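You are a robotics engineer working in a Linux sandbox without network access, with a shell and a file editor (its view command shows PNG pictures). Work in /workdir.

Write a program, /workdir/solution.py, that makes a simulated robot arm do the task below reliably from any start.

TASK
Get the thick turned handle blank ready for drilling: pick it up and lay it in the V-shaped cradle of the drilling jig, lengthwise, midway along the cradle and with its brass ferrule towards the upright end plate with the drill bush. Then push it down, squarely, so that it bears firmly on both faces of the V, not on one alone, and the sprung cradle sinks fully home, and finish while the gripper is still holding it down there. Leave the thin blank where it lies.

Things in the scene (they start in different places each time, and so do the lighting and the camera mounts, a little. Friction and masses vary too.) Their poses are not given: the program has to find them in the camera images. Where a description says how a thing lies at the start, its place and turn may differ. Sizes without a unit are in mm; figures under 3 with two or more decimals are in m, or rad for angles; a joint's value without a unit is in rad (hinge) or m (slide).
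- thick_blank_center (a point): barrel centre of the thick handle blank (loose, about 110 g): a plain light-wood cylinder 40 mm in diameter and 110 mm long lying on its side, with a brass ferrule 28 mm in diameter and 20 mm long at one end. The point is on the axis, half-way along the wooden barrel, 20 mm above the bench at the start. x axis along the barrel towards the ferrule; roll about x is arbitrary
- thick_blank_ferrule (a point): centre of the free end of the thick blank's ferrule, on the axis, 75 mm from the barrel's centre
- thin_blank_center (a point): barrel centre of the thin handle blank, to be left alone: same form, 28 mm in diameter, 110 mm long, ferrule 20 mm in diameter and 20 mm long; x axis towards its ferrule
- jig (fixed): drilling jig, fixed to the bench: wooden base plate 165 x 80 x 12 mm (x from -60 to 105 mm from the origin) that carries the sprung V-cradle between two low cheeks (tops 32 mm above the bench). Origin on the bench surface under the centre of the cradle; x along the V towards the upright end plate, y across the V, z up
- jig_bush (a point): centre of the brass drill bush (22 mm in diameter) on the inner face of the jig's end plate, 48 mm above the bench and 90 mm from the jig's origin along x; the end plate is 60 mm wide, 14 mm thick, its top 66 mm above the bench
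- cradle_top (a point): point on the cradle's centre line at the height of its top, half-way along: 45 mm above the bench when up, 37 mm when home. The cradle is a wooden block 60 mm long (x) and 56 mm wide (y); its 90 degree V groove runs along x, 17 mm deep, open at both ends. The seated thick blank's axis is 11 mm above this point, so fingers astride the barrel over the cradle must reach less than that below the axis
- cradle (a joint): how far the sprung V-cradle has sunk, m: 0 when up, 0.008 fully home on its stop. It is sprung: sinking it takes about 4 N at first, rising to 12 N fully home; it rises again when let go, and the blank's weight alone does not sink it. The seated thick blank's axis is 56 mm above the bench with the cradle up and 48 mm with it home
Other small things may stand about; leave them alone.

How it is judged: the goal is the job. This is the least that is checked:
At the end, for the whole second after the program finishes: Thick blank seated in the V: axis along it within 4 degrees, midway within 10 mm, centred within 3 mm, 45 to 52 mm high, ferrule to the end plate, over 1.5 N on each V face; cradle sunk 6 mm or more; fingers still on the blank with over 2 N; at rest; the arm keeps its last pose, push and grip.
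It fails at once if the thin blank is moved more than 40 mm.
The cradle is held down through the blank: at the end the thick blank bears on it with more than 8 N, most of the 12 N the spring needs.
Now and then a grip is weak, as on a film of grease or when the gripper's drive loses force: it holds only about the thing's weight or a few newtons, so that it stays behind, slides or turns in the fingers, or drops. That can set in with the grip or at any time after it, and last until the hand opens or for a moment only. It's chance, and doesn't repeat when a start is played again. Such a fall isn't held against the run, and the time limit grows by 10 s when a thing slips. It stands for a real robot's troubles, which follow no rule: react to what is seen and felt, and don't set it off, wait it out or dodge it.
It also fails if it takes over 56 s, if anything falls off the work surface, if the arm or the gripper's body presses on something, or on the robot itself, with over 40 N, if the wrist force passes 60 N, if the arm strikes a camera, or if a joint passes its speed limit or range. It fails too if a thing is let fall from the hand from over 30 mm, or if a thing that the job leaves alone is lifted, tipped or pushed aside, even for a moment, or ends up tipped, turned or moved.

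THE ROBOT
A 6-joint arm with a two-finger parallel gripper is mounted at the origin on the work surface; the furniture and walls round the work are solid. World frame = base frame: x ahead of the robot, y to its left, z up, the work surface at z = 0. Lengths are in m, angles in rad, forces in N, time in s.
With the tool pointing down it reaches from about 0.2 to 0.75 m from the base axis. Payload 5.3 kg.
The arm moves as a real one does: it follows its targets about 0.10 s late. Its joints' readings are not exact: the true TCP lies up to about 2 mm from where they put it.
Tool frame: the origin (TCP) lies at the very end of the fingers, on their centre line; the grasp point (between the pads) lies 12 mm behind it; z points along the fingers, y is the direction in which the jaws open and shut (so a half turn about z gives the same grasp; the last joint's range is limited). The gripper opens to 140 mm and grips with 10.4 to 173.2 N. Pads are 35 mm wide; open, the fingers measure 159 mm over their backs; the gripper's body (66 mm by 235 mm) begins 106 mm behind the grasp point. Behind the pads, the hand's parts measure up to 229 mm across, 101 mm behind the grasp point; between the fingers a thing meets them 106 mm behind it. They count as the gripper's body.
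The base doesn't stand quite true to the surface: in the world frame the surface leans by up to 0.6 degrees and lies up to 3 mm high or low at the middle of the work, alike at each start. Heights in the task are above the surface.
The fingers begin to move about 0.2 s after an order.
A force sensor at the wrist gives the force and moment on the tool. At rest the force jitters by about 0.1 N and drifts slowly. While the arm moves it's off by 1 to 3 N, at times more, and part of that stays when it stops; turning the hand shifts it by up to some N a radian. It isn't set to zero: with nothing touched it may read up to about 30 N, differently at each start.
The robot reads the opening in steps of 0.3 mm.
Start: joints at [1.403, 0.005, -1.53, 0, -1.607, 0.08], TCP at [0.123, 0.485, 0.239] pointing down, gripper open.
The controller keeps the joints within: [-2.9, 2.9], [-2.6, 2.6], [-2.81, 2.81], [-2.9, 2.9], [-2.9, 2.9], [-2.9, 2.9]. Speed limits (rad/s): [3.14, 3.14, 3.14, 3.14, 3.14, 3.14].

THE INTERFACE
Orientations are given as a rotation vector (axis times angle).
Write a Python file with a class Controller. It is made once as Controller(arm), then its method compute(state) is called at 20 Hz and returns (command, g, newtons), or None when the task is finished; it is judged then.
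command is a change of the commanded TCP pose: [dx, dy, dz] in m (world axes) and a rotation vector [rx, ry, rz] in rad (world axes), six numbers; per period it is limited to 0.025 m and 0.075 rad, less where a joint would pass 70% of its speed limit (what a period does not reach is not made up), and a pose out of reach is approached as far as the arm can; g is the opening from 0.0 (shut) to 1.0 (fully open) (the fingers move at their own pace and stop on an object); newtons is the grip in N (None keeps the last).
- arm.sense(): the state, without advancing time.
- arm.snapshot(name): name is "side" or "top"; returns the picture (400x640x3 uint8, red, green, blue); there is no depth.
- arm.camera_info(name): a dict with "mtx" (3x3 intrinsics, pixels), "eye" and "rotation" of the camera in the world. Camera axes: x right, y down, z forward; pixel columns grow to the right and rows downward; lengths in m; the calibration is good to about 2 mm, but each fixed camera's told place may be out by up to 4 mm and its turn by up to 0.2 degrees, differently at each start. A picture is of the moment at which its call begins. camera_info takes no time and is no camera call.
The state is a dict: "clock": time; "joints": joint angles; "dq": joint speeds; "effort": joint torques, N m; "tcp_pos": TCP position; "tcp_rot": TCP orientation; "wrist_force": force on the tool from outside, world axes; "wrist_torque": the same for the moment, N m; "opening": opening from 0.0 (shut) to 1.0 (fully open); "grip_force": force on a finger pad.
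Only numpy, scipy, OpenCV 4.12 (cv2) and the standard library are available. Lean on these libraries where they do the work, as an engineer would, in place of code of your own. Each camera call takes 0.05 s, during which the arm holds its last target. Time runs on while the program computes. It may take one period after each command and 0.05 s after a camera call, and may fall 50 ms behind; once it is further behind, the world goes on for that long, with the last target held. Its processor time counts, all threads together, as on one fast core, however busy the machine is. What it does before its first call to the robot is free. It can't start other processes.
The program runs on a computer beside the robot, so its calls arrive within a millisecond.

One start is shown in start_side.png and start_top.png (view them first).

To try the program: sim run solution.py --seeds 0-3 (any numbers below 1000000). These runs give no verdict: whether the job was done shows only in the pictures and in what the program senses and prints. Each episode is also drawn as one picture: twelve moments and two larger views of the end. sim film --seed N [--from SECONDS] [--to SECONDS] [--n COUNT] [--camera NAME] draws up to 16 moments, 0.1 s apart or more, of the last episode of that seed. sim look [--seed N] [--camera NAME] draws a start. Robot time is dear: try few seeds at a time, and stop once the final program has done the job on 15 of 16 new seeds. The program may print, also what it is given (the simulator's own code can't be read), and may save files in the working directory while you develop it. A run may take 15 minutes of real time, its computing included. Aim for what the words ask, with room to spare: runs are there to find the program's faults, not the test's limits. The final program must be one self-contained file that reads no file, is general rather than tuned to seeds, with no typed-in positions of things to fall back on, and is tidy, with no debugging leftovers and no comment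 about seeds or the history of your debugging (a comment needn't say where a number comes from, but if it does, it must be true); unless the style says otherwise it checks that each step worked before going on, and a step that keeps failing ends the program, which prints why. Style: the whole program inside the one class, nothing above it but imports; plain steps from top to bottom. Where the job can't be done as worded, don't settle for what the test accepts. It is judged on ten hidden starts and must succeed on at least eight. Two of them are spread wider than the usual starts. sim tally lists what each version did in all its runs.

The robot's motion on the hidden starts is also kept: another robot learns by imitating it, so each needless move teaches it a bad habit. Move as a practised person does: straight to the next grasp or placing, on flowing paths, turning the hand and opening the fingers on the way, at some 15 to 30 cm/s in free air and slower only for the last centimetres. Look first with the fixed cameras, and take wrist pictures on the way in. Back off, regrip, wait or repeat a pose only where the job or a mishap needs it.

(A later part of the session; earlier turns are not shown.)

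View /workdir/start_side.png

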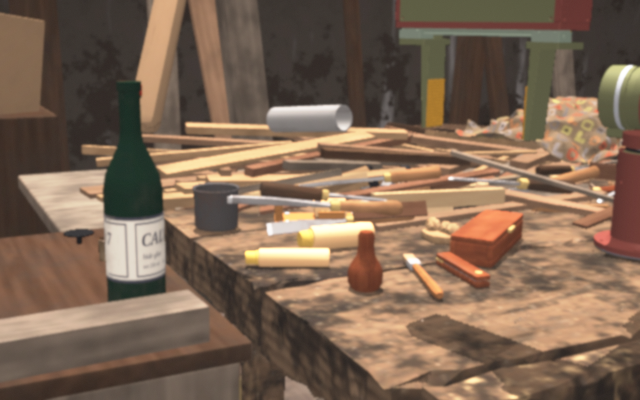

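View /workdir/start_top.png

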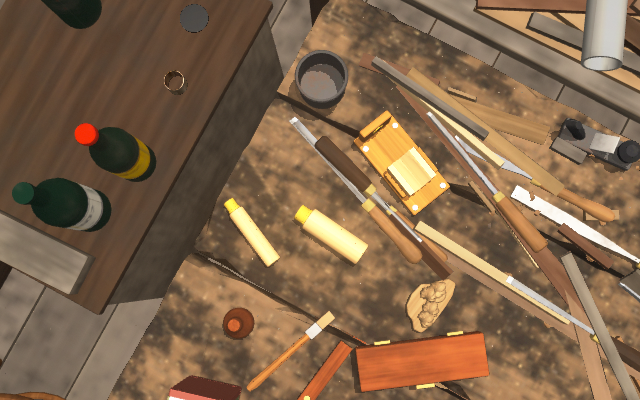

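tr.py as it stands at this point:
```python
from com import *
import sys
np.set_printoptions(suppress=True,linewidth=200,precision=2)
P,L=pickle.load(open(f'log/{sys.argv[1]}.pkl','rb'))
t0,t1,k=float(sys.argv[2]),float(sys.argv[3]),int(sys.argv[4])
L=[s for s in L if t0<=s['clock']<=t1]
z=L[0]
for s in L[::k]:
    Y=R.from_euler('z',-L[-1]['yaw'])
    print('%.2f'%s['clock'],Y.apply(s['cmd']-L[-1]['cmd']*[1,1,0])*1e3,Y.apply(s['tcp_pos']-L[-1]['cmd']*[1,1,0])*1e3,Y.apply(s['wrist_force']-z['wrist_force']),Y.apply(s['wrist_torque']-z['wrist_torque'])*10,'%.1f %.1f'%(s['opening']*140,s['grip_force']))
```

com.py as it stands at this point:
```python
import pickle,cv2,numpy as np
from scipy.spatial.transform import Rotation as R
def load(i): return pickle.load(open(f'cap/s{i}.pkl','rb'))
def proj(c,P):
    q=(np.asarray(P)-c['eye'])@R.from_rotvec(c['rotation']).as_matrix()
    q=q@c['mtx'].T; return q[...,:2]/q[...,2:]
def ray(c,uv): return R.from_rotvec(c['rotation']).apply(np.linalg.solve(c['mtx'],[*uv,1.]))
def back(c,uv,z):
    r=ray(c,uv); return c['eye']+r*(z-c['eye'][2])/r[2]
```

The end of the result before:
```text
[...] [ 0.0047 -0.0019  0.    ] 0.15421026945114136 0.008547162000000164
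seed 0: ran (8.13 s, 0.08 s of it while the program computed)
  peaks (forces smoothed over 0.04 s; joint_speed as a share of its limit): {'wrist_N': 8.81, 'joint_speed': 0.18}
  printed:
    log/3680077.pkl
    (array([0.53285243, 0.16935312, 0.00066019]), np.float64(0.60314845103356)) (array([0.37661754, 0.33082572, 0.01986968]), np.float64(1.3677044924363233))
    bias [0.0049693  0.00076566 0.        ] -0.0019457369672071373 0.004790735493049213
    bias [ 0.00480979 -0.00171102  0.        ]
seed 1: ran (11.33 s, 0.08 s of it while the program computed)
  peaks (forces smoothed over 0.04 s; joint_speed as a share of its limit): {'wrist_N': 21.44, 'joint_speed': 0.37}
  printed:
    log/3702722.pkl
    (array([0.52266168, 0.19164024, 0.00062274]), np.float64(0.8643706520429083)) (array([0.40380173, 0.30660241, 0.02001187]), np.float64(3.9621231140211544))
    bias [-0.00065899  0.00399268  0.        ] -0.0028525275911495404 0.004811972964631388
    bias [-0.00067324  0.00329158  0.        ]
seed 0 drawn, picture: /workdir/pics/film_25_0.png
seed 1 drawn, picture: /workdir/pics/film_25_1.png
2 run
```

```bash
cd /workdir; python3 tr.py 3680077 1.6 3.4 1; echo; python3 tr.py 3680077 4.5 8.2 1; echo;  python3 tr.py 3702722 7.6 11 1
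```

View /workdir/pics/film_25_0.png

```text
1.63 [ 1.11  2.01 78.28] [  6.98  13.05 115.01] [0. 0. 0.] [0. 0. 0.] 72.1 0.0
1.68 [ 0.87  1.33 66.03] [  5.2    7.58 105.31] [-0.35  0.83 -2.04] [ 0.2  -0.   -0.01] 72.1 0.0
1.73 [ 0.82  1.2  54.37] [ 4.04  4.02 94.36] [ 1.48 -0.34 -2.14] [ 0.54 -0.41 -0.1 ] 72.1 0.0
1.78 [ 0.82  1.2  43.96] [ 3.37  2.05 82.57] [ 0.68  3.62 -3.33] [ 1.1  -0.47  0.01] 72.1 0.0
1.83 [ 0.82  1.2  35.18] [ 3.    1.18 70.64] [ 0.87  1.74 -3.28] [ 1.6  -0.81  0.07] 72.1 0.0
1.88 [ 0.82  1.2  28.18] [ 2.8   0.93 59.28] [ 0.36  1.21 -4.45] [ 2.01 -0.66 -0.08] 72.1 0.0
1.93 [ 0.82  1.2  22.95] [ 2.67  0.93 49.1 ] [ 1.03  0.71 -3.68] [ 2.18 -0.85 -0.01] 72.1 0.0
1.98 [ 0.82  1.2  19.28] [ 2.59  1.   40.48] [ 0.14  2.03 -4.35] [ 2.19 -0.86 -0.1 ] 72.1 0.0
2.03 [ 0.82  1.2  16.89] [ 2.57  1.02 33.52] [ 1.35  1.17 -3.9 ] [ 2.17 -0.84  0.  ] 72.1 0.0
2.08 [ 0.82  1.2  15.45] [ 2.57  1.03 27.94] [ 0.4   2.46 -4.14] [ 2.21 -0.94 -0.03] 72.1 0.0
2.13 [ 0.82  1.2  14.7 ] [ 2.5   1.08 23.69] [ 0.74  2.62 -3.65] [ 2.15 -0.98 -0.08] 72.1 0.0
2.18 [ 0.82  1.2  14.43] [ 2.28  1.02 20.63] [ 0.77  2.92 -4.16] [ 2.18 -1.   -0.03] 72.1 0.0
2.23 [ 0.82  1.2  14.37] [ 2.04  0.93 18.57] [ 0.9   2.63 -3.33] [ 2.14 -1.01  0.03] 72.1 0.0
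2.28 [ 0.82  1.2  14.37] [ 1.83  0.85 17.28] [ 1.07  2.31 -3.  ] [ 2.27 -1.01 -0.15] 72.1 0.0
2.33 [ 0.82  1.2  14.37] [ 1.65  0.78 16.52] [ 1.26  2.23 -3.13] [ 2.12 -1.02 -0.04] 72.1 0.0
2.38 [ 0.82  1.2  14.37] [ 1.51  0.72 16.06] [ 0.34  2.42 -3.51] [ 2.08 -1.02 -0.07] 72.1 0.0
2.43 [ 0.82  1.2  14.37] [ 1.39  0.69 15.77] [ 0.61  2.29 -3.28] [ 2.08 -0.96 -0.01] 72.1 0.0
2.53 [ 0.82  1.2  14.37] [ 1.18  0.68 15.37] [ 0.37  2.73 -2.94] [ 2.14 -0.9   0.07] 65.5 0.0
2.58 [ 0.82  1.2  14.37] [ 1.1   0.7  15.23] [ 0.62  2.05 -3.03] [ 2.03 -0.89 -0.07] 53.5 0.0
2.63 [ 0.82  1.2  14.37] [ 1.01  0.7  15.11] [-0.48  2.63 -4.09] [-5.3   0.37 -0.26] 39.5 8.1
2.68 [ 0.82  1.2  14.37] [ 1.02  0.74 15.09] [ 0.55  2.15 -1.49] [ 1.92 -1.01 -0.09] 39.2 60.0
2.73 [ 0.82  1.2  14.37] [ 1.02  0.73 15.09] [ 0.65  2.25 -1.22] [ 2.37 -1.14 -0.02] 39.2 60.0
2.78 [ 0.82  1.2  14.37] [ 1.02  0.73 15.09] [ 0.62  2.01 -1.16] [ 2.34 -1.02 -0.09] 39.2 60.0
2.83 [ 0.82  1.2  14.37] [ 1.02  0.73 15.09] [ 0.61  1.91 -0.73] [ 1.78 -1.12 -0.19] 39.5 43.2
2.88 [ 0.82  1.2  14.37] [ 1.02  0.73 15.08] [ 0.55  2.14 -0.51] [ 2.19 -1.11  0.14] 39.5 37.1
2.93 [ 0.82  1.2  14.37] [ 1.02  0.73 15.08] [ 0.58  2.08 -0.31] [ 2.14 -1.06  0.13] 39.5 36.5
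2.98 [ 0.82  1.2  14.56] [ 1.02  0.73 15.08] [ 0.61  2.13 -0.04] [ 2.21 -0.98  0.22] 39.5 36.4
3.03 [ 0.82  1.2  15.48] [ 1.02  0.73 15.07] [ 0.5   2.08 -0.25] [ 2.16 -1.01  0.19] 39.5 36.4
3.08 [ 0.82  1.2  17.79] [ 1.02  0.73 15.08] [ 0.54  2.08 -0.17] [ 2.1  -1.09  0.13] 39.5 36.4
3.13 [ 0.82  1.2  22.14] [ 1.02  0.73 15.08] [ 0.67  2.22 -0.22] [ 2.13 -1.13  0.25] 39.5 36.4
3.18 [ 0.82  1.2  28.89] [ 1.02  0.73 15.08] [ 0.56  2.11 -0.2 ] [ 2.1  -1.04  0.23] 39.5 36.4
3.23 [ 0.82  1.2  38.04] [ 0.48  1.09 15.15] [ 1.84  0.73 -6.57] [ 0.86 -3.26 -0.1 ] 39.5 36.4
3.28 [ 0.8   1.16 49.2 ] [-1.87  2.55 17.4 ] [-0.52  2.22 -8.23] [ 2.86 -0.18 -0.03] 39.5 36.4
3.33 [ 0.61  0.89 61.62] [-3.03  3.26 23.65] [-1.02  2.1  -7.74] [ 2.69 -0.13 -0.08] 39.5 36.4
3.38 [ 0.    0.   74.38] [-2.8   3.09 32.94] [ 0.08  2.49 -6.91] [ 1.95 -1.2  -0.08] 39.5 36.4

4.53 [-0.11  0.34 88.29] [ -4.13   9.98 114.19] [0. 0. 0.] [0. 0. 0.] 39.5 36.4
4.58 [-0.02 -0.25 80.14] [ -1.02   4.37 107.6 ] [ 0.68 -1.74  2.29] [-0.48 -2.57  0.05] 39.5 36.4
4.63 [-0.   -0.37 73.02] [ 0.31  0.92 99.7 ] [ 0.89 -1.01  1.29] [ 0.22 -1.67  0.09] 39.5 36.4
4.68 [-0.   -0.37 67.24] [ 0.7  -0.89 91.37] [-2.41 -1.79  1.73] [ 0.85 -1.09  0.12] 39.5 36.4
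4.73 [-0.   -0.37 62.9 ] [ 0.76 -1.67 83.45] [-0.54 -0.78  1.63] [ 1.45 -0.86  0.11] 39.5 36.4
4.78 [-0.   -0.37 59.89] [ 0.82 -1.65 76.27] [-1.62  0.1   0.02] [ 1.7  -0.87  0.2 ] 39.5 36.4
4.83 [-0.   -0.37 57.96] [ 0.78 -1.15 70.13] [-0.63  0.69 -0.46] [ 2.22 -1.    0.1 ] 39.5 36.4
4.88 [-0.   -0.37 56.82] [ 0.62 -0.82 65.35] [-0.83  0.03  0.6 ] [ 2.17 -0.84  0.11] 39.5 36.4
4.93 [-0.   -0.37 56.21] [ 0.47 -0.69 61.94] [0.28 1.22 0.5 ] [ 2.04 -0.85  0.15] 39.5 36.4
4.98 [-0.   -0.37 55.94] [ 0.39 -0.65 59.69] [-0.45  0.37  0.86] [ 2.13 -0.68  0.21] 39.5 36.4
5.03 [-0.   -0.37 55.86] [ 0.38 -0.62 58.31] [-0.79  0.55  0.59] [ 2.01 -0.74  0.1 ] 39.5 36.4
5.08 [-0.   -0.37 55.85] [ 0.4  -0.59 57.53] [-0.83  0.65  0.75] [ 1.96 -0.83  0.2 ] 39.5 36.4
5.13 [-0.   -0.37 55.85] [ 0.42 -0.56 57.12] [-1.32  0.85  0.82] [ 1.97 -0.77  0.18] 39.5 36.4
5.18 [-0.   -0.37 55.85] [ 0.42 -0.54 56.92] [-1.1   0.56  1.19] [ 1.99 -0.66  0.23] 39.5 36.4
5.23 [-0.   -0.37 55.85] [ 0.42 -0.52 56.82] [-1.05  0.55  1.63] [ 2.01 -0.77  0.11] 39.5 36.4
5.28 [-0.   -0.37 55.85] [ 0.4  -0.49 56.75] [-0.93  0.58  1.43] [ 1.92 -0.72  0.17] 39.5 36.4
5.33 [-0.   -0.37 55.1 ] [ 0.37 -0.47 56.68] [-1.    0.71  1.42] [ 1.86 -0.86  0.19] 39.5 36.4
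5.38 [-0.   -0.37 54.35] [ 0.35 -0.45 56.59] [-0.84  0.87  1.82] [ 2.01 -0.8   0.24] 39.5 36.4
5.43 [-0.   -0.37 53.6 ] [ 0.37 -0.45 56.28] [-0.95  0.73  1.62] [ 1.9  -0.84  0.13] 39.5 36.4
5.48 [-0.   -0.37 52.85] [ 0.35 -0.44 55.65] [-1.16  0.57  1.63] [ 1.98 -0.94  0.23] 39.5 36.4
5.53 [-0.   -0.37 52.1 ] [ 0.3  -0.42 54.89] [-0.85  0.43  1.57] [ 1.94 -0.75  0.14] 39.5 36.4
5.58 [-0.   -0.37 51.35] [ 0.24 -0.39 54.07] [-1.05  0.89  1.64] [ 1.98 -0.77  0.25] 39.5 36.4
5.63 [-0.   -0.37 50.6 ] [ 0.2  -0.38 53.26] [-1.11  1.34  1.37] [ 1.98 -0.8   0.24] 39.5 36.4
5.68 [-0.   -0.25 50.  ] [ 0.21 -0.26 52.56] [-0.62  3.62  5.4 ] [ 8.64 -0.22  0.21] 39.5 36.4
5.73 [ 0.   -0.15 49.43] [ 0.3  -0.06 51.99] [-0.96  3.24  6.07] [9.6  0.59 0.18] 39.5 36.4
5.78 [ 0.   -0.02 48.85] [ 0.3   0.07 51.35] [-1.39  4.04  5.82] [11.7   0.33  0.12] 39.5 36.4
5.83 [ 0.    0.16 48.25] [ 0.31  0.15 50.73] [-1.02  5.12  5.56] [13.88 -0.15  0.35] 39.5 36.4
5.88 [ 0.    0.34 47.69] [ 0.35  0.17 50.13] [-0.83  5.15  6.41] [14.43 -0.79  0.28] 39.5 36.4
5.93 [ 0.    0.52 47.12] [ 0.38  0.16 49.53] [-0.14  5.36  6.23] [14.41 -1.08  0.51] 39.5 36.4
5.98 [ 0.    0.71 46.56] [ 0.36  0.16 48.91] [-0.33  5.35  6.33] [14.09 -1.39  0.51] 39.5 36.4
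6.03 [ 0.    0.9  45.99] [ 0.3   0.17 48.29] [-0.32  5.43  6.03] [13.98 -1.56  0.57] 39.5 36.4
6.08 [ 0.   1.1 45.4] [ 0.23  0.19 47.68] [-0.13  5.81  5.68] [13.82 -1.73  0.5 ] 39.5 36.4
6.13 [ 0.    1.28 44.81] [ 0.16  0.2  47.07] [-0.75  5.22  5.79] [12.82 -1.64  0.7 ] 39.5 36.4
6.18 [ 0.    1.44 44.25] [ 0.09  0.2  46.45] [-0.52  4.74  6.3 ] [11.88 -1.7   0.69] 39.5 36.4
6.23 [ 0.    1.46 43.67] [ 0.09  0.3  45.85] [-1.28  1.09  5.91] [ 2.84 -0.69  0.83] 39.5 36.4
6.28 [ 0.    1.39 43.08] [ 0.18  0.38 45.29] [-1.41 -1.03  5.82] [-3.76 -0.34  0.85] 39.5 36.4
6.33 [-0.    1.27 42.53] [ 0.26  0.42 44.75] [-1.25 -2.26  6.58] [-6.05  0.13  0.58] 39.5 37.1
6.38 [-0.    1.09 41.98] [ 0.26  0.45 44.2 ] [-1.16 -3.76  6.72] [-9.53  0.7   0.5 ] 39.5 36.5
6.43 [-0.    0.9  41.45] [ 0.28  0.47 43.68] [-1.61 -3.98  7.21] [-10.63   0.99   0.51] 39.5 36.5
6.48 [-0.    0.71 40.95] [ 0.3   0.48 43.15] [-1.87 -4.14  7.78] [-10.87   1.4    0.41] 39.5 36.5
6.53 [-0.    0.51 40.47] [ 0.31  0.49 42.64] [-2.3  -4.22  8.43] [-10.25   1.93   0.47] 39.5 36.6
6.58 [ 0.    0.33 40.  ] [ 0.32  0.49 42.15] [-2.19 -3.89  8.76] [-9.67  2.42  0.46] 39.5 36.5
6.63 [-0.    0.17 39.56] [ 0.35  0.48 41.69] [-2.23 -3.36  9.33] [-8.73  3.1   0.34] 39.5 36.6
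6.68 [ 0.    0.   39.14] [ 0.38  0.49 41.25] [-1.75 -3.46  9.83] [-7.61  3.25  0.33] 39.5 36.5
6.73 [ 0.    0.   39.14] [ 0.43  0.48 40.83] [-2.2  -2.83 10.15] [-6.42  3.23  0.19] 39.5 36.5

7.63 [-0.    4.47 46.04] [-0.62  4.18 48.49] [0. 0. 0.] [0. 0. 0.] 39.2 60.0
7.68 [-0.    4.56 45.59] [-0.63  4.18 48.  ] [0.56 0.55 0.78] [-0.13 -0.74  0.11] 39.2 60.0
7.73 [-0.    4.53 45.17] [-0.62  4.24 47.54] [-0.79 -2.36  1.56] [-7.19  2.16 -0.17] 39.2 60.0
7.78 [-0.    4.47 44.76] [-0.61  4.26 47.1 ] [-0.74 -2.9   1.87] [-9.21  2.41 -0.17] 39.2 60.0
7.83 [-0.    4.4  44.37] [-0.62  4.27 46.7 ] [-0.94 -3.59  2.3 ] [-9.35  2.18 -0.13] 39.2 60.0
7.88 [-0.    4.33 43.98] [-0.62  4.27 46.33] [-0.99 -3.19  2.2 ] [-9.41  1.9  -0.14] 39.2 60.0
7.93 [-0.    4.28 43.61] [-0.62  4.27 45.97] [-0.67 -3.04  2.9 ] [-9.39  1.79 -0.21] 39.2 60.0
7.98 [-0.    4.22 43.26] [-0.62  4.27 45.63] [-0.63 -3.01  3.35] [-9.27  1.64 -0.1 ] 39.2 60.0
8.03 [-0.    4.15 42.92] [-0.63  4.27 45.3 ] [-0.76 -3.24  3.37] [-9.26  1.45 -0.17] 39.2 60.0
8.08 [-0.    4.09 42.59] [-0.62  4.28 44.99] [-0.66 -3.23  3.89] [-9.38  1.35 -0.24] 39.2 60.0
8.13 [-0.    4.03 42.27] [-0.63  4.28 44.69] [-0.85 -3.12  4.02] [-9.13  1.29 -0.28] 39.2 60.0
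8.18 [-0.    3.98 41.96] [-0.63  4.28 44.39] [-0.84 -2.97  4.23] [-9.26  1.11 -0.29] 39.2 60.0
8.23 [-0.    3.9  41.65] [-0.63  4.28 44.11] [-0.91 -3.42  4.29] [-9.14  1.1  -0.31] 39.2 60.0
8.28 [-0.    3.81 41.51] [-0.64  4.3  43.93] [ 0.24 -3.97  8.75] [-10.58  -1.39  -0.46] 39.2 60.0
8.33 [-0.    3.71 41.48] [-0.64  4.3  43.9 ] [ 0.81 -4.13 11.14] [-11.27  -2.74  -0.55] 39.2 60.0
8.38 [-0.    3.59 41.52] [-0.65  4.3  43.88] [ 1.26 -4.52 13.13] [-12.26  -3.95  -0.61] 39.2 60.0
8.43 [-0.    3.47 41.6 ] [-0.65  4.3  43.87] [ 1.26 -4.72 13.98] [-12.55  -4.47  -0.64] 39.2 60.0
8.48 [-0.    3.35 41.69] [-0.65  4.31 43.87] [ 1.36 -4.64 14.41] [-12.6   -4.35  -0.45] 39.2 60.0
8.53 [-0.    3.22 41.81] [-0.65  4.3  43.86] [ 1.38 -4.67 14.85] [-12.5   -4.14  -0.1 ] 39.2 60.0
8.58 [-0.    3.1  41.92] [-0.65  4.31 43.86] [ 1.23 -4.73 14.88] [-12.39  -3.91   0.02] 39.2 60.0
8.63 [-0.    2.97 42.04] [-0.64  4.31 43.86] [ 1.17 -4.75 15.08] [-12.27  -3.58   0.05] 39.2 60.0
8.68 [-0.    2.85 42.16] [-0.64  4.31 43.85] [ 1.08 -4.67 15.06] [-12.24  -3.49   0.21] 39.2 60.0
8.73 [-0.    2.74 42.28] [-0.65  4.3  43.86] [ 0.91 -4.48 15.05] [-12.07  -3.11   0.25] 39.2 60.0
8.78 [-0.    2.62 42.41] [-0.64  4.3  43.85] [ 0.93 -4.66 15.18] [-12.11  -3.04   0.48] 39.2 60.0
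8.83 [-0.    2.49 42.55] [-0.65  4.3  43.85] [ 0.91 -4.67 15.48] [-12.09  -2.96   0.56] 39.2 60.0
8.88 [-0.    2.37 42.68] [-0.65  4.3  43.85] [ 0.88 -4.62 15.35] [-12.03  -2.68   0.6 ] 39.2 60.0
8.93 [-0.    2.25 42.81] [-0.64  4.3  43.86] [ 0.88 -4.67 15.3 ] [-12.15  -2.66   0.85] 39.2 60.0
8.98 [-0.    2.13 42.94] [-0.64  4.3  43.85] [ 0.67 -4.72 15.32] [-11.93  -2.36   0.93] 39.2 60.0
9.03 [-0.    2.02 43.07] [-0.64  4.3  43.85] [ 0.69 -4.36 15.37] [-12.05  -2.28   0.99] 39.2 60.0
9.08 [-0.    1.9  43.21] [-0.64  4.3  43.85] [ 0.58 -4.52 15.38] [-11.82  -2.04   1.07] 39.2 60.0
9.13 [-0.    1.78 43.34] [-0.65  4.3  43.85] [ 0.58 -4.62 15.33] [-11.89  -1.96   1.19] 39.2 60.0
9.18 [-0.    1.67 43.47] [-0.64  4.3  43.85] [ 0.56 -4.43 15.45] [-11.99  -2.01   1.27] 39.2 60.0
9.23 [-0.    1.55 43.61] [-0.64  4.3  43.85] [ 0.43 -4.59 15.43] [-11.95  -1.86   1.32] 39.2 60.0
9.28 [-0.    1.43 43.74] [-0.64  4.3  43.85] [ 0.36 -4.57 15.34] [-12.01  -1.96   1.38] 39.2 60.0
9.33 [-0.    1.31 43.87] [-0.65  4.3  43.85] [ 0.43 -4.56 15.37] [-11.97  -1.8    1.57] 39.2 60.0
9.38 [-0.    1.19 44.01] [-0.65  4.3  43.85] [ 0.65 -4.71 15.35] [-11.94  -1.72   1.65] 39.2 60.0
9.43 [-0.    1.07 44.13] [-0.64  4.3  43.85] [ 0.33 -4.55 15.24] [-11.9   -1.69   1.75] 39.2 60.0
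9.48 [-0.    0.95 44.27] [-0.64  4.3  43.85] [ 0.34 -4.64 15.36] [-11.99  -1.62   1.83] 39.2 60.0
9.53 [-0.    0.83 44.39] [-0.64  4.3  43.85] [ 0.48 -4.63 15.17] [-11.92  -1.53   1.87] 39.2 60.0
9.58 [-0.    0.71 44.52] [-0.64  4.3  43.85] [ 0.43 -4.67 15.26] [-11.97  -1.6    2.02] 39.2 60.0
9.63 [ 0.    0.59 44.64] [-0.65  4.3  43.85] [ 0.17 -4.54 15.1 ] [-12.03  -1.46   2.1 ] 39.2 60.0
9.68 [-0.    0.47 44.77] [-0.65  4.3  43.85] [ 0.32 -4.61 15.18] [-12.05  -1.44   2.17] 39.2 60.0
9.73 [-0.    0.35 44.9 ] [-0.65  4.3  43.85] [ 0.26 -4.58 15.31] [-11.98  -1.33   2.21] 39.2 60.0
9.78 [-0.    0.24 45.03] [-0.65  4.3  43.85] [ 0.27 -4.48 15.2 ] [-12.07  -1.39   2.36] 39.2 60.0
9.83 [ 0.    0.12 45.16] [-0.65  4.3  43.85] [ 0.23 -4.57 15.32] [-11.95  -1.25   2.35] 39.2 60.0
9.88 [ 0.    0.   45.29] [-0.65  4.3  43.85] [ 0.29 -4.62 15.31] [-12.01  -1.24   2.63] 39.2 60.0
9.93 [ 0.    0.   45.29] [-0.67  4.27 43.85] [ 0.91 -2.87 14.87] [-6.85 -3.76  2.39] 39.2 60.0
```

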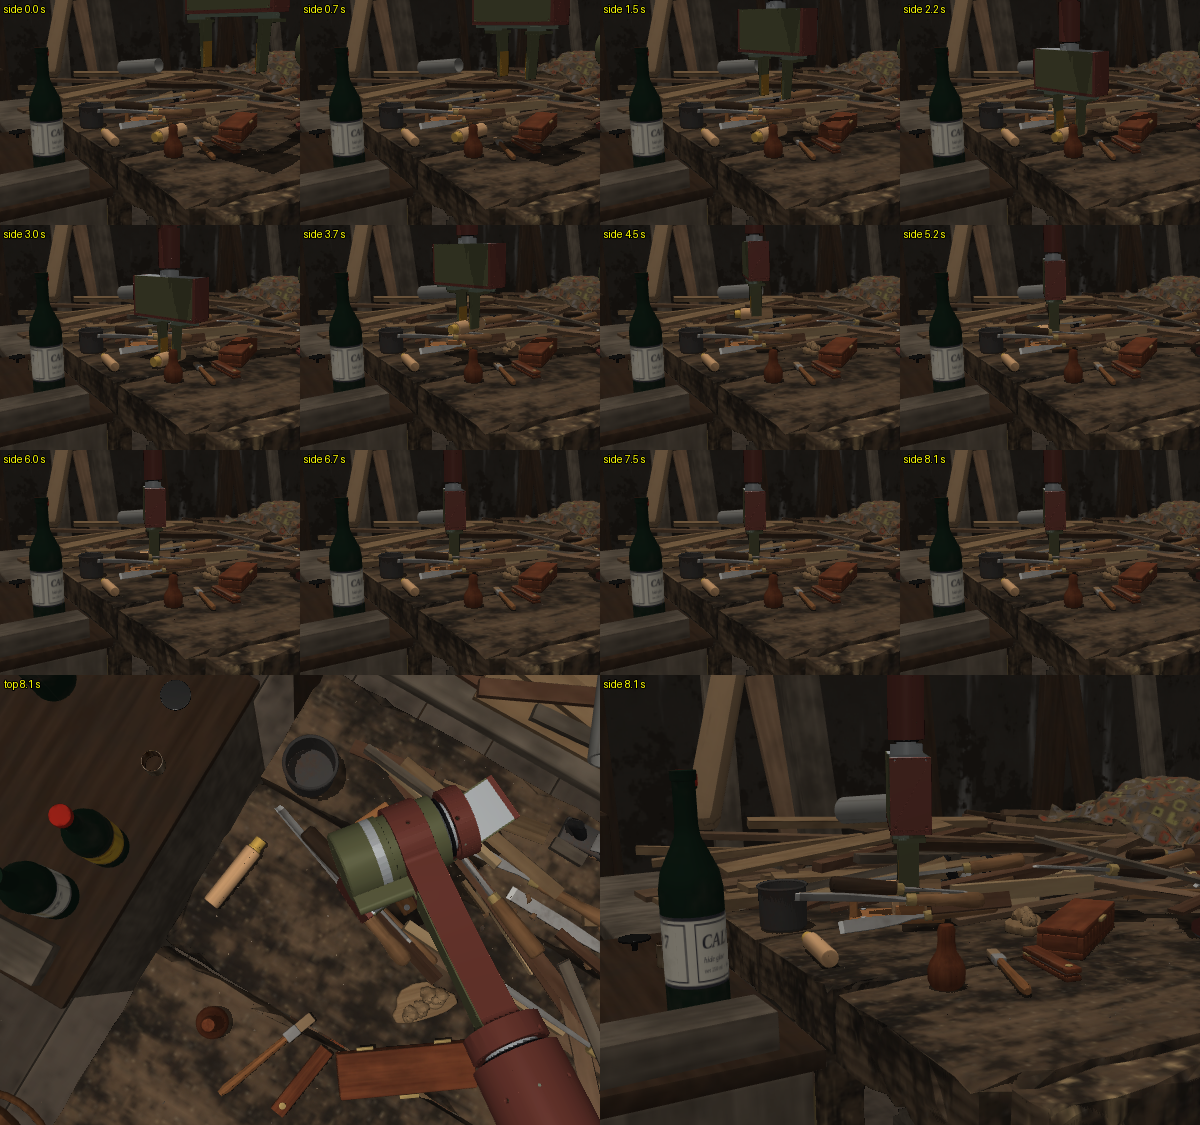

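```bash
cd /workdir; python3 tr.py 3702722 6.6 7.9 1; cat > small.py <<'E'
import numpy as np
class Controller:
    def __init__(s, arm): s.g=s.run()
    def run(s):
        for d in ([0,.05,0,0,0,0],[0,.1,0,0,0,0],[0,.15,0,0,0,0],[0,.25,0,0,0,0],[0,0,-.1,0,0,0],[0,0,-.18,0,0,0],[0,-.05,0,0,0,3]):
            p=s.st['tcp_pos'].copy()
            for k in range(10): yield np.array(d)*1e-3*[1,1,1,1,1,(-1)**k],1,20
            for k in range(8): yield np.zeros(6),1,20
            print(d,((s.st['tcp_pos']-p)*1e3).round(2))
        p=s.st['tcp_pos'].copy();yield np.array([0,.001,0,0,0,0]),1,20
        for k in range(12):
            print(((s.st['tcp_pos']-p)*1e3).round(2)); yield np.zeros(6),1,20
    def compute(s,st):
        s.st=st; return next(s.g,None)
E
sim run small.py --seeds 1
```

```text
6.63 [ 0.   -0.37 55.84] [-0.03 -0.29 58.88] [0. 0. 0.] [0. 0. 0.] 39.2 60.0
6.68 [ 0.   -0.37 55.8 ] [-0.1  -0.28 57.74] [ 0.67 -0.51  0.1 ] [-0.05  0.02 -0.03] 39.2 60.0
6.73 [ 0.   -0.37 55.8 ] [-0.19 -0.27 57.13] [ 0.54 -0.25  0.57] [-0.09  0.04 -0.  ] 39.2 60.0
6.78 [ 0.   -0.37 55.8 ] [-0.26 -0.26 56.85] [ 0.14 -0.61  0.34] [-0.08  0.   -0.01] 39.2 60.0
6.83 [ 0.   -0.37 55.8 ] [-0.31 -0.26 56.72] [-0.06 -0.47  0.27] [-0.09  0.16 -0.  ] 39.2 60.0
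6.88 [ 0.   -0.37 55.8 ] [-0.34 -0.27 56.65] [-0.25 -0.46  0.55] [-0.01  0.02  0.  ] 39.2 60.0
6.93 [ 0.   -0.37 55.05] [-0.35 -0.29 56.6 ] [-0.08 -0.63  0.59] [-0.06  0.13 -0.04] 39.2 60.0
6.98 [ 0.   -0.37 54.3 ] [-0.34 -0.3  56.53] [-0.05 -0.39  0.79] [-0.11  0.01 -0.03] 39.2 60.0
7.03 [ 0.   -0.37 53.55] [-0.37 -0.29 56.23] [-0.27 -0.14  0.88] [0.09 0.12 0.08] 39.2 60.0
7.08 [ 0.   -0.37 52.8 ] [-0.37 -0.3  55.61] [ 0.04 -0.32  0.97] [ 0.03  0.11 -0.04] 39.2 60.0
7.13 [ 0.   -0.37 52.06] [-0.33 -0.34 54.84] [-0.05 -0.92  1.07] [-0.08 -0.01  0.03] 39.2 60.0
7.18 [ 0.   -0.37 51.31] [-0.28 -0.37 54.03] [ 0.37 -0.92  0.03] [-0.01  0.12  0.04] 39.2 60.0
7.23 [ 0.   -0.37 50.56] [-0.24 -0.4  53.23] [ 0.43 -0.14  0.11] [-0.01  0.05 -0.09] 39.2 60.0
7.28 [ 0.   -0.37 49.81] [-0.23 -0.41 52.44] [0.57 0.06 0.32] [-0.02 -0.01 -0.1 ] 39.2 60.0
7.33 [-0.   -0.26 49.21] [-0.47 -0.22 51.92] [1.12 2.02 4.58] [ 7.14 -2.09 -0.49] 39.2 60.0
7.38 [-0.   -0.19 48.63] [-0.58 -0.18 51.4 ] [1.52 1.16 5.11] [ 4.46 -2.53 -0.58] 39.2 60.0
7.43 [-0.   -0.12 48.08] [-0.59 -0.18 50.79] [1.23 1.22 5.65] [ 4.3  -2.86 -0.61] 39.2 60.0
7.48 [-0.   -0.05 47.54] [-0.59 -0.17 50.19] [1.49 1.04 6.15] [ 3.99 -3.45 -0.66] 39.2 60.0
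7.53 [-0.    0.01 47.01] [-0.6  -0.17 49.6 ] [1.76 0.95 6.4 ] [ 4.09 -3.66 -0.74] 39.2 60.0
7.58 [-0.    0.07 46.52] [-0.61 -0.16 49.03] [1.83 0.88 7.26] [ 4.24 -3.89 -0.85] 39.2 60.0
7.63 [-0.    0.14 46.04] [-0.62 -0.15 48.49] [1.76 0.99 7.55] [ 4.02 -4.32 -0.87] 39.2 60.0
7.68 [-0.    0.22 45.59] [-0.63 -0.15 48.  ] [2.32 1.54 8.33] [ 3.88 -5.06 -0.77] 39.2 60.0
7.73 [-0.    0.19 45.17] [-0.62 -0.09 47.54] [ 0.97 -1.38  9.1 ] [-3.17 -2.16 -1.04] 39.2 60.0
7.78 [-0.    0.14 44.76] [-0.61 -0.07 47.1 ] [ 1.03 -1.91  9.41] [-5.2  -1.91 -1.05] 39.2 60.0
7.83 [-0.    0.06 44.37] [-0.62 -0.07 46.7 ] [ 0.82 -2.6   9.85] [-5.34 -2.15 -1.01] 39.2 60.0
7.88 [ 0.    0.   43.98] [-0.62 -0.06 46.33] [ 0.77 -2.2   9.75] [-5.4  -2.42 -1.02] 39.2 60.0
seed 1: ran (8.25 s)
  peaks (forces smoothed over 0.04 s; joint_speed as a share of its limit): {'wrist_N': 0.44, 'joint_speed': 0.01}
  printed:
    [0, 0.05, 0, 0, 0, 0] [-0.    0.01  0.01]
    [0, 0.1, 0, 0, 0, 0] [0.29 1.7  0.47]
    [0, 0.15, 0, 0, 0, 0] [-0.31  1.6  -0.02]
    [0, 0.25, 0, 0, 0, 0] [ 0.08  2.52 -0.01]
    [0, 0, -0.1, 0, 0, 0] [-0.  0. -0.]
    [0, 0, -0.18, 0, 0, 0] [-0.01 -0.05 -2.9 ]
    [0, -0.05, 0, 0, 0, 3] [-0.09 -0.53 -0.65]
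    [0. 0. 0.]
    [-0.  0.  0.]
    [-0.  0. -0.]
    [-0.  0. -0.]
    [-0.  0.  0.]
    [-0.  0.  0.]
    [-0.  0. -0.]
    [-0.  0. -0.]
    [-0.  0.  0.]
    [-0.  0.  0.]
    [-0.  0.  0.]
    [-0.  0.  0.]
seed 1 drawn, picture: /workdir/pics/film_26_1.png
1 run
```

```bash
cd /workdir; python3 - <<'E'
from com import *
np.set_printoptions(suppress=True,linewidth=200,precision=2)
for n,t0,t1 in (('3702722',6.6,10),('3680077',5,6.8)):
    P,L=pickle.load(open(f'log/{n}.pkl','rb'))
    L=[s for s in L if t0<=s['clock']<=t1];z=L[0]
    for s in L: print('%.2f'%s['clock'],(s['cmd']-s['tcp_pos'])*1e3,(s['joints']-z['joints'])*1e3,s['effort']-z['effort']*[0,1,1,0,0,0])
E
```

```text
6.63 [-0.08  0.03 -3.04] [0. 0. 0. 0. 0. 0.] [-7.18  0.    0.    2.13  4.08  0.74]
6.68 [-0.14 -0.02 -1.94] [-0.    0.97 -1.28  0.05  2.36  0.23] [-7.13  0.39 -0.34  2.2   4.08  0.77]
6.73 [-0.2  -0.08 -1.34] [ 0.    1.49 -1.95  0.12  3.71  0.42] [-7.06  0.72 -0.61  2.18  4.11  0.76]
6.78 [-0.25 -0.13 -1.05] [ 0.    1.74 -2.26  0.18  4.4   0.56] [-7.01  1.02 -0.84  2.19  4.09  0.74]
6.83 [-0.28 -0.17 -0.92] [ 0.    1.85 -2.4   0.24  4.75  0.68] [-7.01  1.23 -0.95  2.2   4.12  0.75]
6.88 [-0.3  -0.19 -0.86] [-0.    1.9  -2.47  0.28  4.92  0.77] [-6.98  1.3  -1.01  2.2   4.12  0.75]
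6.93 [-0.29 -0.21 -1.56] [ 0.    1.93 -2.54  0.32  5.02  0.85] [-6.92  1.33 -1.04  2.19  4.15  0.74]
6.98 [-0.27 -0.22 -2.24] [ 0.    1.98 -2.62  0.35  5.14  0.91] [-6.89  1.82 -1.38  2.21  4.22  0.75]
7.03 [-0.3  -0.23 -2.68] [ 0.    2.22 -3.    0.36  5.83  0.96] [-6.84  2.   -1.5   2.21  4.21  0.74]
7.08 [-0.29 -0.24 -2.81] [ 0.    2.71 -3.73  0.38  7.05  1.  ] [-6.8   1.66 -1.32  2.24  4.19  0.74]
7.13 [-0.23 -0.23 -2.77] [ 0.    3.33 -4.64  0.41  8.45  1.04] [-6.74  1.46 -1.15  2.21  4.19  0.75]
7.18 [-0.18 -0.21 -2.71] [ 0.    3.99 -5.59  0.44  9.92  1.07] [-6.73  1.35 -1.12  2.2   4.2   0.77]
7.23 [-0.14 -0.2  -2.67] [ 0.    4.65 -6.52  0.45 11.4   1.09] [-6.68  1.31 -1.11  2.21  4.19  0.73]
7.28 [-0.12 -0.2  -2.63] [ 0.    5.3  -7.43  0.46 12.9   1.11] [-6.62  1.32 -1.14  2.2   4.2   0.76]
7.33 [-0.34 -0.33 -2.71] [-0.02  5.77 -7.99  0.33 14.6   1.24] [-6.6   3.27 -3.13  2.22  3.96  0.71]
7.38 [-0.39 -0.44 -2.77] [-0.02  6.2  -8.6   0.36 15.91  1.26] [-6.77  3.52 -2.98  2.26  4.26  0.71]
7.43 [-0.33 -0.49 -2.71] [-0.02  6.73 -9.29  0.36 17.11  1.26] [-7.21  3.6  -3.02  2.25  4.3   0.65]
7.48 [-0.3  -0.53 -2.65] [-0.02  7.28 -9.93  0.35 18.28  1.26] [-7.57  3.81 -3.22  2.3   4.38  0.59]
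7.53 [-0.26 -0.57 -2.59] [ -0.02   7.83 -10.53   0.35  19.39   1.27] [-7.93  4.06 -3.43  2.32  4.43  0.5 ]
7.58 [-0.22 -0.61 -2.51] [ -0.02   8.38 -11.11   0.34  20.47   1.27] [-8.26  4.28 -3.6   2.33  4.49  0.42]
7.63 [-0.18 -0.66 -2.45] [ -0.02   8.91 -11.64   0.34  21.48   1.27] [-8.48  4.41 -3.71  2.32  4.53  0.39]
7.68 [-0.12 -0.72 -2.41] [ -0.02   9.39 -12.13   0.34  22.4    1.27] [-8.75  4.67 -3.83  2.32  4.64  0.36]
7.73 [-0.18 -0.65 -2.37] [ -0.21   9.83 -12.57   0.45  23.28   1.28] [-7.84  4.83 -3.92  2.34  4.71  0.29]
7.78 [-0.24 -0.6  -2.34] [ -0.26  10.27 -12.98   0.48  24.08   1.28] [-8.38  4.92 -4.02  2.3   4.78  0.27]
7.83 [-0.3  -0.55 -2.33] [ -0.27  10.64 -13.41   0.48  24.86   1.28] [-8.18  5.06 -4.14  2.33  4.86  0.27]
7.88 [-0.36 -0.51 -2.35] [ -0.27  10.93 -13.86   0.47  25.65   1.29] [-7.83  5.21 -4.28  2.33  4.91  0.28]
7.93 [-0.4  -0.48 -2.36] [ -0.26  11.17 -14.34   0.47  26.43   1.28] [-7.45  5.44 -4.38  2.32  4.9   0.31]
7.98 [-0.44 -0.44 -2.37] [ -0.27  11.38 -14.82   0.47  27.2    1.28] [-7.23  5.6  -4.5   2.32  4.94  0.33]
8.03 [-0.5  -0.4  -2.39] [ -0.27  11.58 -15.28   0.46  27.95   1.29] [-7.    5.72 -4.56  2.33  4.98  0.4 ]
8.08 [-0.55 -0.35 -2.4 ] [ -0.27  11.78 -15.73   0.46  28.66   1.28] [-6.73  5.89 -4.75  2.31  4.98  0.43]
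8.13 [-0.59 -0.31 -2.42] [ -0.27  11.96 -16.16   0.46  29.35   1.29] [-6.48  6.02 -4.85  2.34  4.99  0.47]
8.18 [-0.64 -0.28 -2.44] [ -0.27  12.14 -16.58   0.46  30.02   1.29] [-6.26  6.14 -4.97  2.32  5.03  0.52]
8.23 [-0.69 -0.23 -2.47] [ -0.27  12.3  -16.99   0.45  30.68   1.28] [-6.04  6.26 -5.08  2.3   5.01  0.56]
8.28 [-0.79 -0.17 -2.41] [ -0.27  12.4  -17.28   0.43  31.17   1.29] [-5.8   7.53 -6.19  2.32  5.38  0.59]
8.33 [-0.87 -0.11 -2.42] [ -0.27  12.38 -17.36   0.43  31.28   1.29] [-5.47  7.85 -6.94  2.33  5.76  0.63]
8.38 [-0.96 -0.03 -2.36] [ -0.26  12.37 -17.41   0.42  31.36   1.3 ] [-5.05  7.55 -7.47  2.32  5.97  0.68]
8.43 [-1.06  0.05 -2.27] [ -0.27  12.36 -17.45   0.42  31.41   1.3 ] [-4.6   6.95 -7.8   2.31  6.06  0.76]
8.48 [-1.16  0.13 -2.18] [ -0.27  12.35 -17.46   0.41  31.43   1.35] [-4.08  6.14 -8.05  2.33  6.07  0.75]
8.53 [-1.24  0.21 -2.06] [ -0.26  12.35 -17.47   0.42  31.44   1.89] [-3.6   5.27 -8.18  2.32  5.99  0.64]
8.58 [-1.34  0.29 -1.94] [ -0.26  12.35 -17.48   0.41  31.44   1.99] [-3.11  4.39 -8.3   2.32  5.87  0.67]
8.63 [-1.43  0.37 -1.82] [ -0.27  12.35 -17.49   0.41  31.45   2.17] [-2.63  3.54 -8.37  2.32  5.71  0.68]
8.68 [-1.52  0.45 -1.69] [ -0.27  12.35 -17.49   0.41  31.45   2.34] [-2.15  2.65 -8.44  2.32  5.55  0.67]
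8.73 [-1.61  0.52 -1.57] [ -0.26  12.35 -17.49   0.41  31.46   2.51] [-1.66  1.81 -8.53  2.33  5.39  0.7 ]
8.78 [-1.7   0.6  -1.45] [ -0.26  12.34 -17.5    0.41  31.46   2.68] [-1.22  1.   -8.6   2.33  5.22  0.71]
8.83 [-1.79  0.68 -1.31] [ -0.26  12.35 -17.5    0.41  31.46   2.84] [-0.76  0.18 -8.65  2.31  5.02  0.72]
8.88 [-1.89  0.76 -1.18] [ -0.26  12.34 -17.5    0.41  31.47   3.02] [-0.32 -0.67 -8.68  2.32  4.85  0.73]
8.93 [-1.98  0.84 -1.05] [ -0.26  12.34 -17.5    0.41  31.46   3.18] [ 0.16 -1.55 -8.73  2.31  4.64  0.74]
8.98 [-2.07  0.92 -0.91] [ -0.26  12.35 -17.51   0.41  31.46   3.36] [ 0.66 -2.45 -8.77  2.31  4.46  0.77]
9.03 [-2.16  0.99 -0.78] [ -0.26  12.34 -17.5    0.41  31.47   3.52] [ 1.12 -3.29 -8.82  2.3   4.27  0.76]
9.08 [-2.24  1.07 -0.64] [ -0.26  12.34 -17.51   0.41  31.47   3.69] [ 1.57 -4.14 -8.86  2.29  4.06  0.78]
9.13 [-2.34  1.14 -0.51] [ -0.26  12.34 -17.51   0.41  31.47   3.86] [ 1.97 -4.96 -8.88  2.3   3.88  0.8 ]
9.18 [-2.42  1.22 -0.37] [ -0.26  12.35 -17.51   0.41  31.47   4.02] [ 2.44 -5.81 -8.87  2.31  3.7   0.8 ]
9.23 [-2.51  1.3  -0.24] [ -0.26  12.34 -17.51   0.41  31.47   4.18] [ 2.87 -6.65 -8.94  2.3   3.48  0.8 ]
9.28 [-2.6   1.37 -0.11] [ -0.26  12.34 -17.51   0.41  31.47   4.34] [ 3.37 -7.5  -8.95  2.31  3.26  0.82]
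9.33 [-2.69  1.45  0.03] [ -0.26  12.35 -17.51   0.41  31.47   4.51] [ 3.79 -8.36 -9.    2.32  3.09  0.82]
9.38 [-2.79  1.53  0.16] [ -0.26  12.35 -17.51   0.42  31.48   4.67] [ 4.25 -9.2  -9.02  2.31  2.89  0.84]
9.43 [-2.87  1.6   0.29] [ -0.26  12.34 -17.51   0.42  31.47   4.85] [  4.73 -10.04  -9.05   2.32   2.68   0.86]
9.48 [-2.97  1.68  0.42] [ -0.26  12.34 -17.51   0.41  31.47   5.  ] [  5.18 -10.94  -9.12   2.32   2.51   0.86]
9.53 [-3.06  1.76  0.55] [ -0.26  12.35 -17.51   0.41  31.47   5.18] [  5.63 -11.76  -9.15   2.32   2.29   0.87]
9.58 [-3.15  1.84  0.68] [ -0.26  12.35 -17.51   0.41  31.47   5.35] [  6.11 -12.62  -9.2    2.3    2.11   0.87]
9.63 [-3.24  1.91  0.8 ] [ -0.26  12.35 -17.51   0.42  31.48   5.52] [  6.58 -13.42  -9.24   2.29   1.89   0.9 ]
9.68 [-3.33  1.99  0.92] [ -0.26  12.35 -17.51   0.41  31.48   5.68] [  7.04 -14.27  -9.29   2.32   1.71   0.88]
9.73 [-3.42  2.07  1.05] [ -0.26  12.35 -17.51   0.42  31.48   5.87] [  7.51 -15.1   -9.37   2.3    1.54   0.89]
9.78 [-3.51  2.15  1.18] [ -0.26  12.35 -17.51   0.42  31.47   6.02] [  7.97 -15.89  -9.41   2.31   1.37   0.91]
9.83 [-3.6   2.22  1.31] [ -0.25  12.34 -17.51   0.42  31.48   6.21] [  8.41 -16.74  -9.44   2.31   1.19   0.94]
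9.88 [-3.69  2.3   1.44] [ -0.26  12.34 -17.51   0.42  31.48   6.36] [  8.84 -17.54  -9.49   2.3    0.99   0.96]
9.93 [-3.68  2.26  1.44] [ -0.13  12.34 -17.51   0.33  31.48   6.55] [  7.58 -18.41  -9.54   2.28   0.78   0.93]
5.03 [-0.46 -0.01 -2.45] [0. 0. 0. 0. 0. 0.] [-5.81  0.    0.    2.14  4.09  0.73]
5.08 [-0.46 -0.04 -1.68] [-0.01  0.6  -0.95  0.08  1.59  0.15] [-5.65  0.37 -0.27  2.17  4.09  0.76]
5.13 [-0.46 -0.07 -1.28] [-0.    0.9  -1.45  0.16  2.44  0.29] [-5.5   0.7  -0.5   2.16  4.12  0.74]
5.18 [-0.45 -0.1  -1.08] [-0.    1.04 -1.71  0.23  2.86  0.39] [-5.4   0.9  -0.67  2.16  4.11  0.76]
5.23 [-0.43 -0.12 -0.97] [-0.    1.1  -1.85  0.28  3.06  0.47] [-5.25  1.01 -0.75  2.2   4.13  0.76]
5.28 [-0.41 -0.12 -0.9 ] [-0.    1.14 -1.94  0.32  3.16  0.53] [-5.15  1.05 -0.78  2.19  4.14  0.75]
5.33 [-0.37 -0.13 -1.58] [-0.01  1.19 -2.03  0.36  3.23  0.58] [-5.03  1.03 -0.78  2.21  4.16  0.75]
5.38 [-0.33 -0.13 -2.24] [-0.    1.25 -2.14  0.39  3.32  0.63] [-4.89  1.54 -1.13  2.2   4.24  0.77]
5.43 [-0.35 -0.14 -2.67] [ 0.    1.5  -2.51  0.4   4.    0.66] [-4.77  1.73 -1.27  2.2   4.23  0.74]
5.48 [-0.33 -0.14 -2.8 ] [-0.    1.99 -3.26  0.42  5.2   0.69] [-4.64  1.39 -1.06  2.22  4.16  0.76]
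5.53 [-0.27 -0.13 -2.78] [-0.    2.61 -4.16  0.44  6.58  0.71] [-4.51  1.19 -0.91  2.18  4.18  0.76]
5.58 [-0.21 -0.11 -2.72] [-0.    3.27 -5.11  0.47  8.04  0.73] [-4.37  1.07 -0.84  2.2   4.19  0.75]
5.63 [-0.17 -0.1  -2.66] [-0.    3.94 -6.05  0.48  9.53  0.75] [-4.26  1.04 -0.86  2.19  4.19  0.73]
5.68 [-0.18 -0.11 -2.55] [ 0.04  4.51 -6.85  0.71 10.87  0.78] [-4.15  2.42 -1.82  1.77  4.52  0.73]
5.73 [-0.19 -0.24 -2.56] [ 0.03  4.94 -7.5   1.26 12.09  0.79] [-3.79  2.85 -2.16  1.3   4.63  0.77]
5.78 [-0.2  -0.24 -2.5 ] [ 0.03  5.39 -8.3   1.57 13.34  0.87] [-3.    2.77 -2.02  1.06  4.75  0.78]
5.83 [-0.26 -0.16 -2.48] [ 0.04  5.81 -9.1   1.75 14.64  1.03] [-2.21  2.97 -2.13  0.79  4.76  0.75]
5.88 [-0.39 -0.06 -2.44] [ 0.04  6.23 -9.89  1.81 16.01  1.22] [-1.23  3.09 -2.37  0.59  4.66  0.75]
5.93 [-0.52  0.09 -2.4 ] [  0.04   6.63 -10.69   1.81  17.37   1.47] [-0.03  3.08 -2.44  0.38  4.57  0.78]
5.98 [-0.6   0.25 -2.35] [  0.04   7.04 -11.52   1.81  18.65   1.75] [ 1.31  3.07 -2.49  0.18  4.52  0.8 ]
6.03 [-0.66  0.43 -2.31] [  0.04   7.44 -12.37   1.81  19.88   2.06] [ 2.78  3.09 -2.52 -0.05  4.5   0.8 ]
6.08 [-0.71  0.62 -2.28] [  0.04   7.84 -13.21   1.8   21.07   2.39] [ 4.35  3.08 -2.55 -0.26  4.48  0.76]
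6.13 [-0.75  0.8  -2.26] [  0.04   8.24 -14.05   1.79  22.26   2.72] [ 6.14  3.1  -2.61 -0.49  4.45  0.78]
6.18 [-0.78  0.97 -2.21] [  0.04   8.64 -14.9    1.78  23.46   3.04] [ 8.05  3.12 -2.67 -0.69  4.41  0.8 ]
6.23 [-0.73  0.9  -2.19] [  0.31   9.03 -15.73   1.64  24.72   3.39] [ 7.71  3.13 -2.78 -0.89  4.28  0.8 ]
6.28 [-0.72  0.73 -2.21] [  0.55   9.43 -16.48   1.54  26.09   3.66] [ 9.09  3.29 -3.08 -1.09  4.07  0.84]
6.33 [-0.69  0.55 -2.22] [  0.69   9.84 -17.15   1.5   27.37   3.89] [10.01  3.46 -3.34 -1.26  4.02  0.82]
6.38 [-0.58  0.38 -2.22] [  0.79  10.3  -17.78   1.44  28.45   3.98] [10.68  3.63 -3.51 -1.42  4.    0.79]
6.43 [-0.48  0.2  -2.22] [  0.84  10.8  -18.33   1.42  29.48   3.98] [10.95  3.88 -3.68 -1.57  4.03  0.74]
6.48 [-0.37  0.02 -2.2 ] [  0.87  11.33 -18.83   1.42  30.46   3.99] [11.11  4.11 -3.89 -1.72  4.07  0.62]
6.53 [-0.27 -0.15 -2.17] [  0.88  11.87 -19.29   1.42  31.39   3.98] [10.48  4.23 -3.95 -1.73  4.15  0.49]
6.58 [-0.18 -0.31 -2.14] [  0.89  12.4  -19.71   1.42  32.27   3.99] [ 9.6   4.34 -4.03 -1.75  4.24  0.36]
6.63 [-0.11 -0.46 -2.13] [  0.88  12.92 -20.08   1.43  33.11   3.98] [ 8.77  4.54 -4.12 -1.73  4.38  0.22]
6.68 [-0.04 -0.62 -2.11] [  0.89  13.41 -20.44   1.45  33.91   3.99] [ 8.06  4.67 -4.2  -1.74  4.45  0.11]
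6.73 [-0.08 -0.64 -1.69] [  0.89  13.89 -20.77   1.46  34.72   3.99] [ 7.43  4.85 -4.33 -1.75  4.52 -0.03]
```

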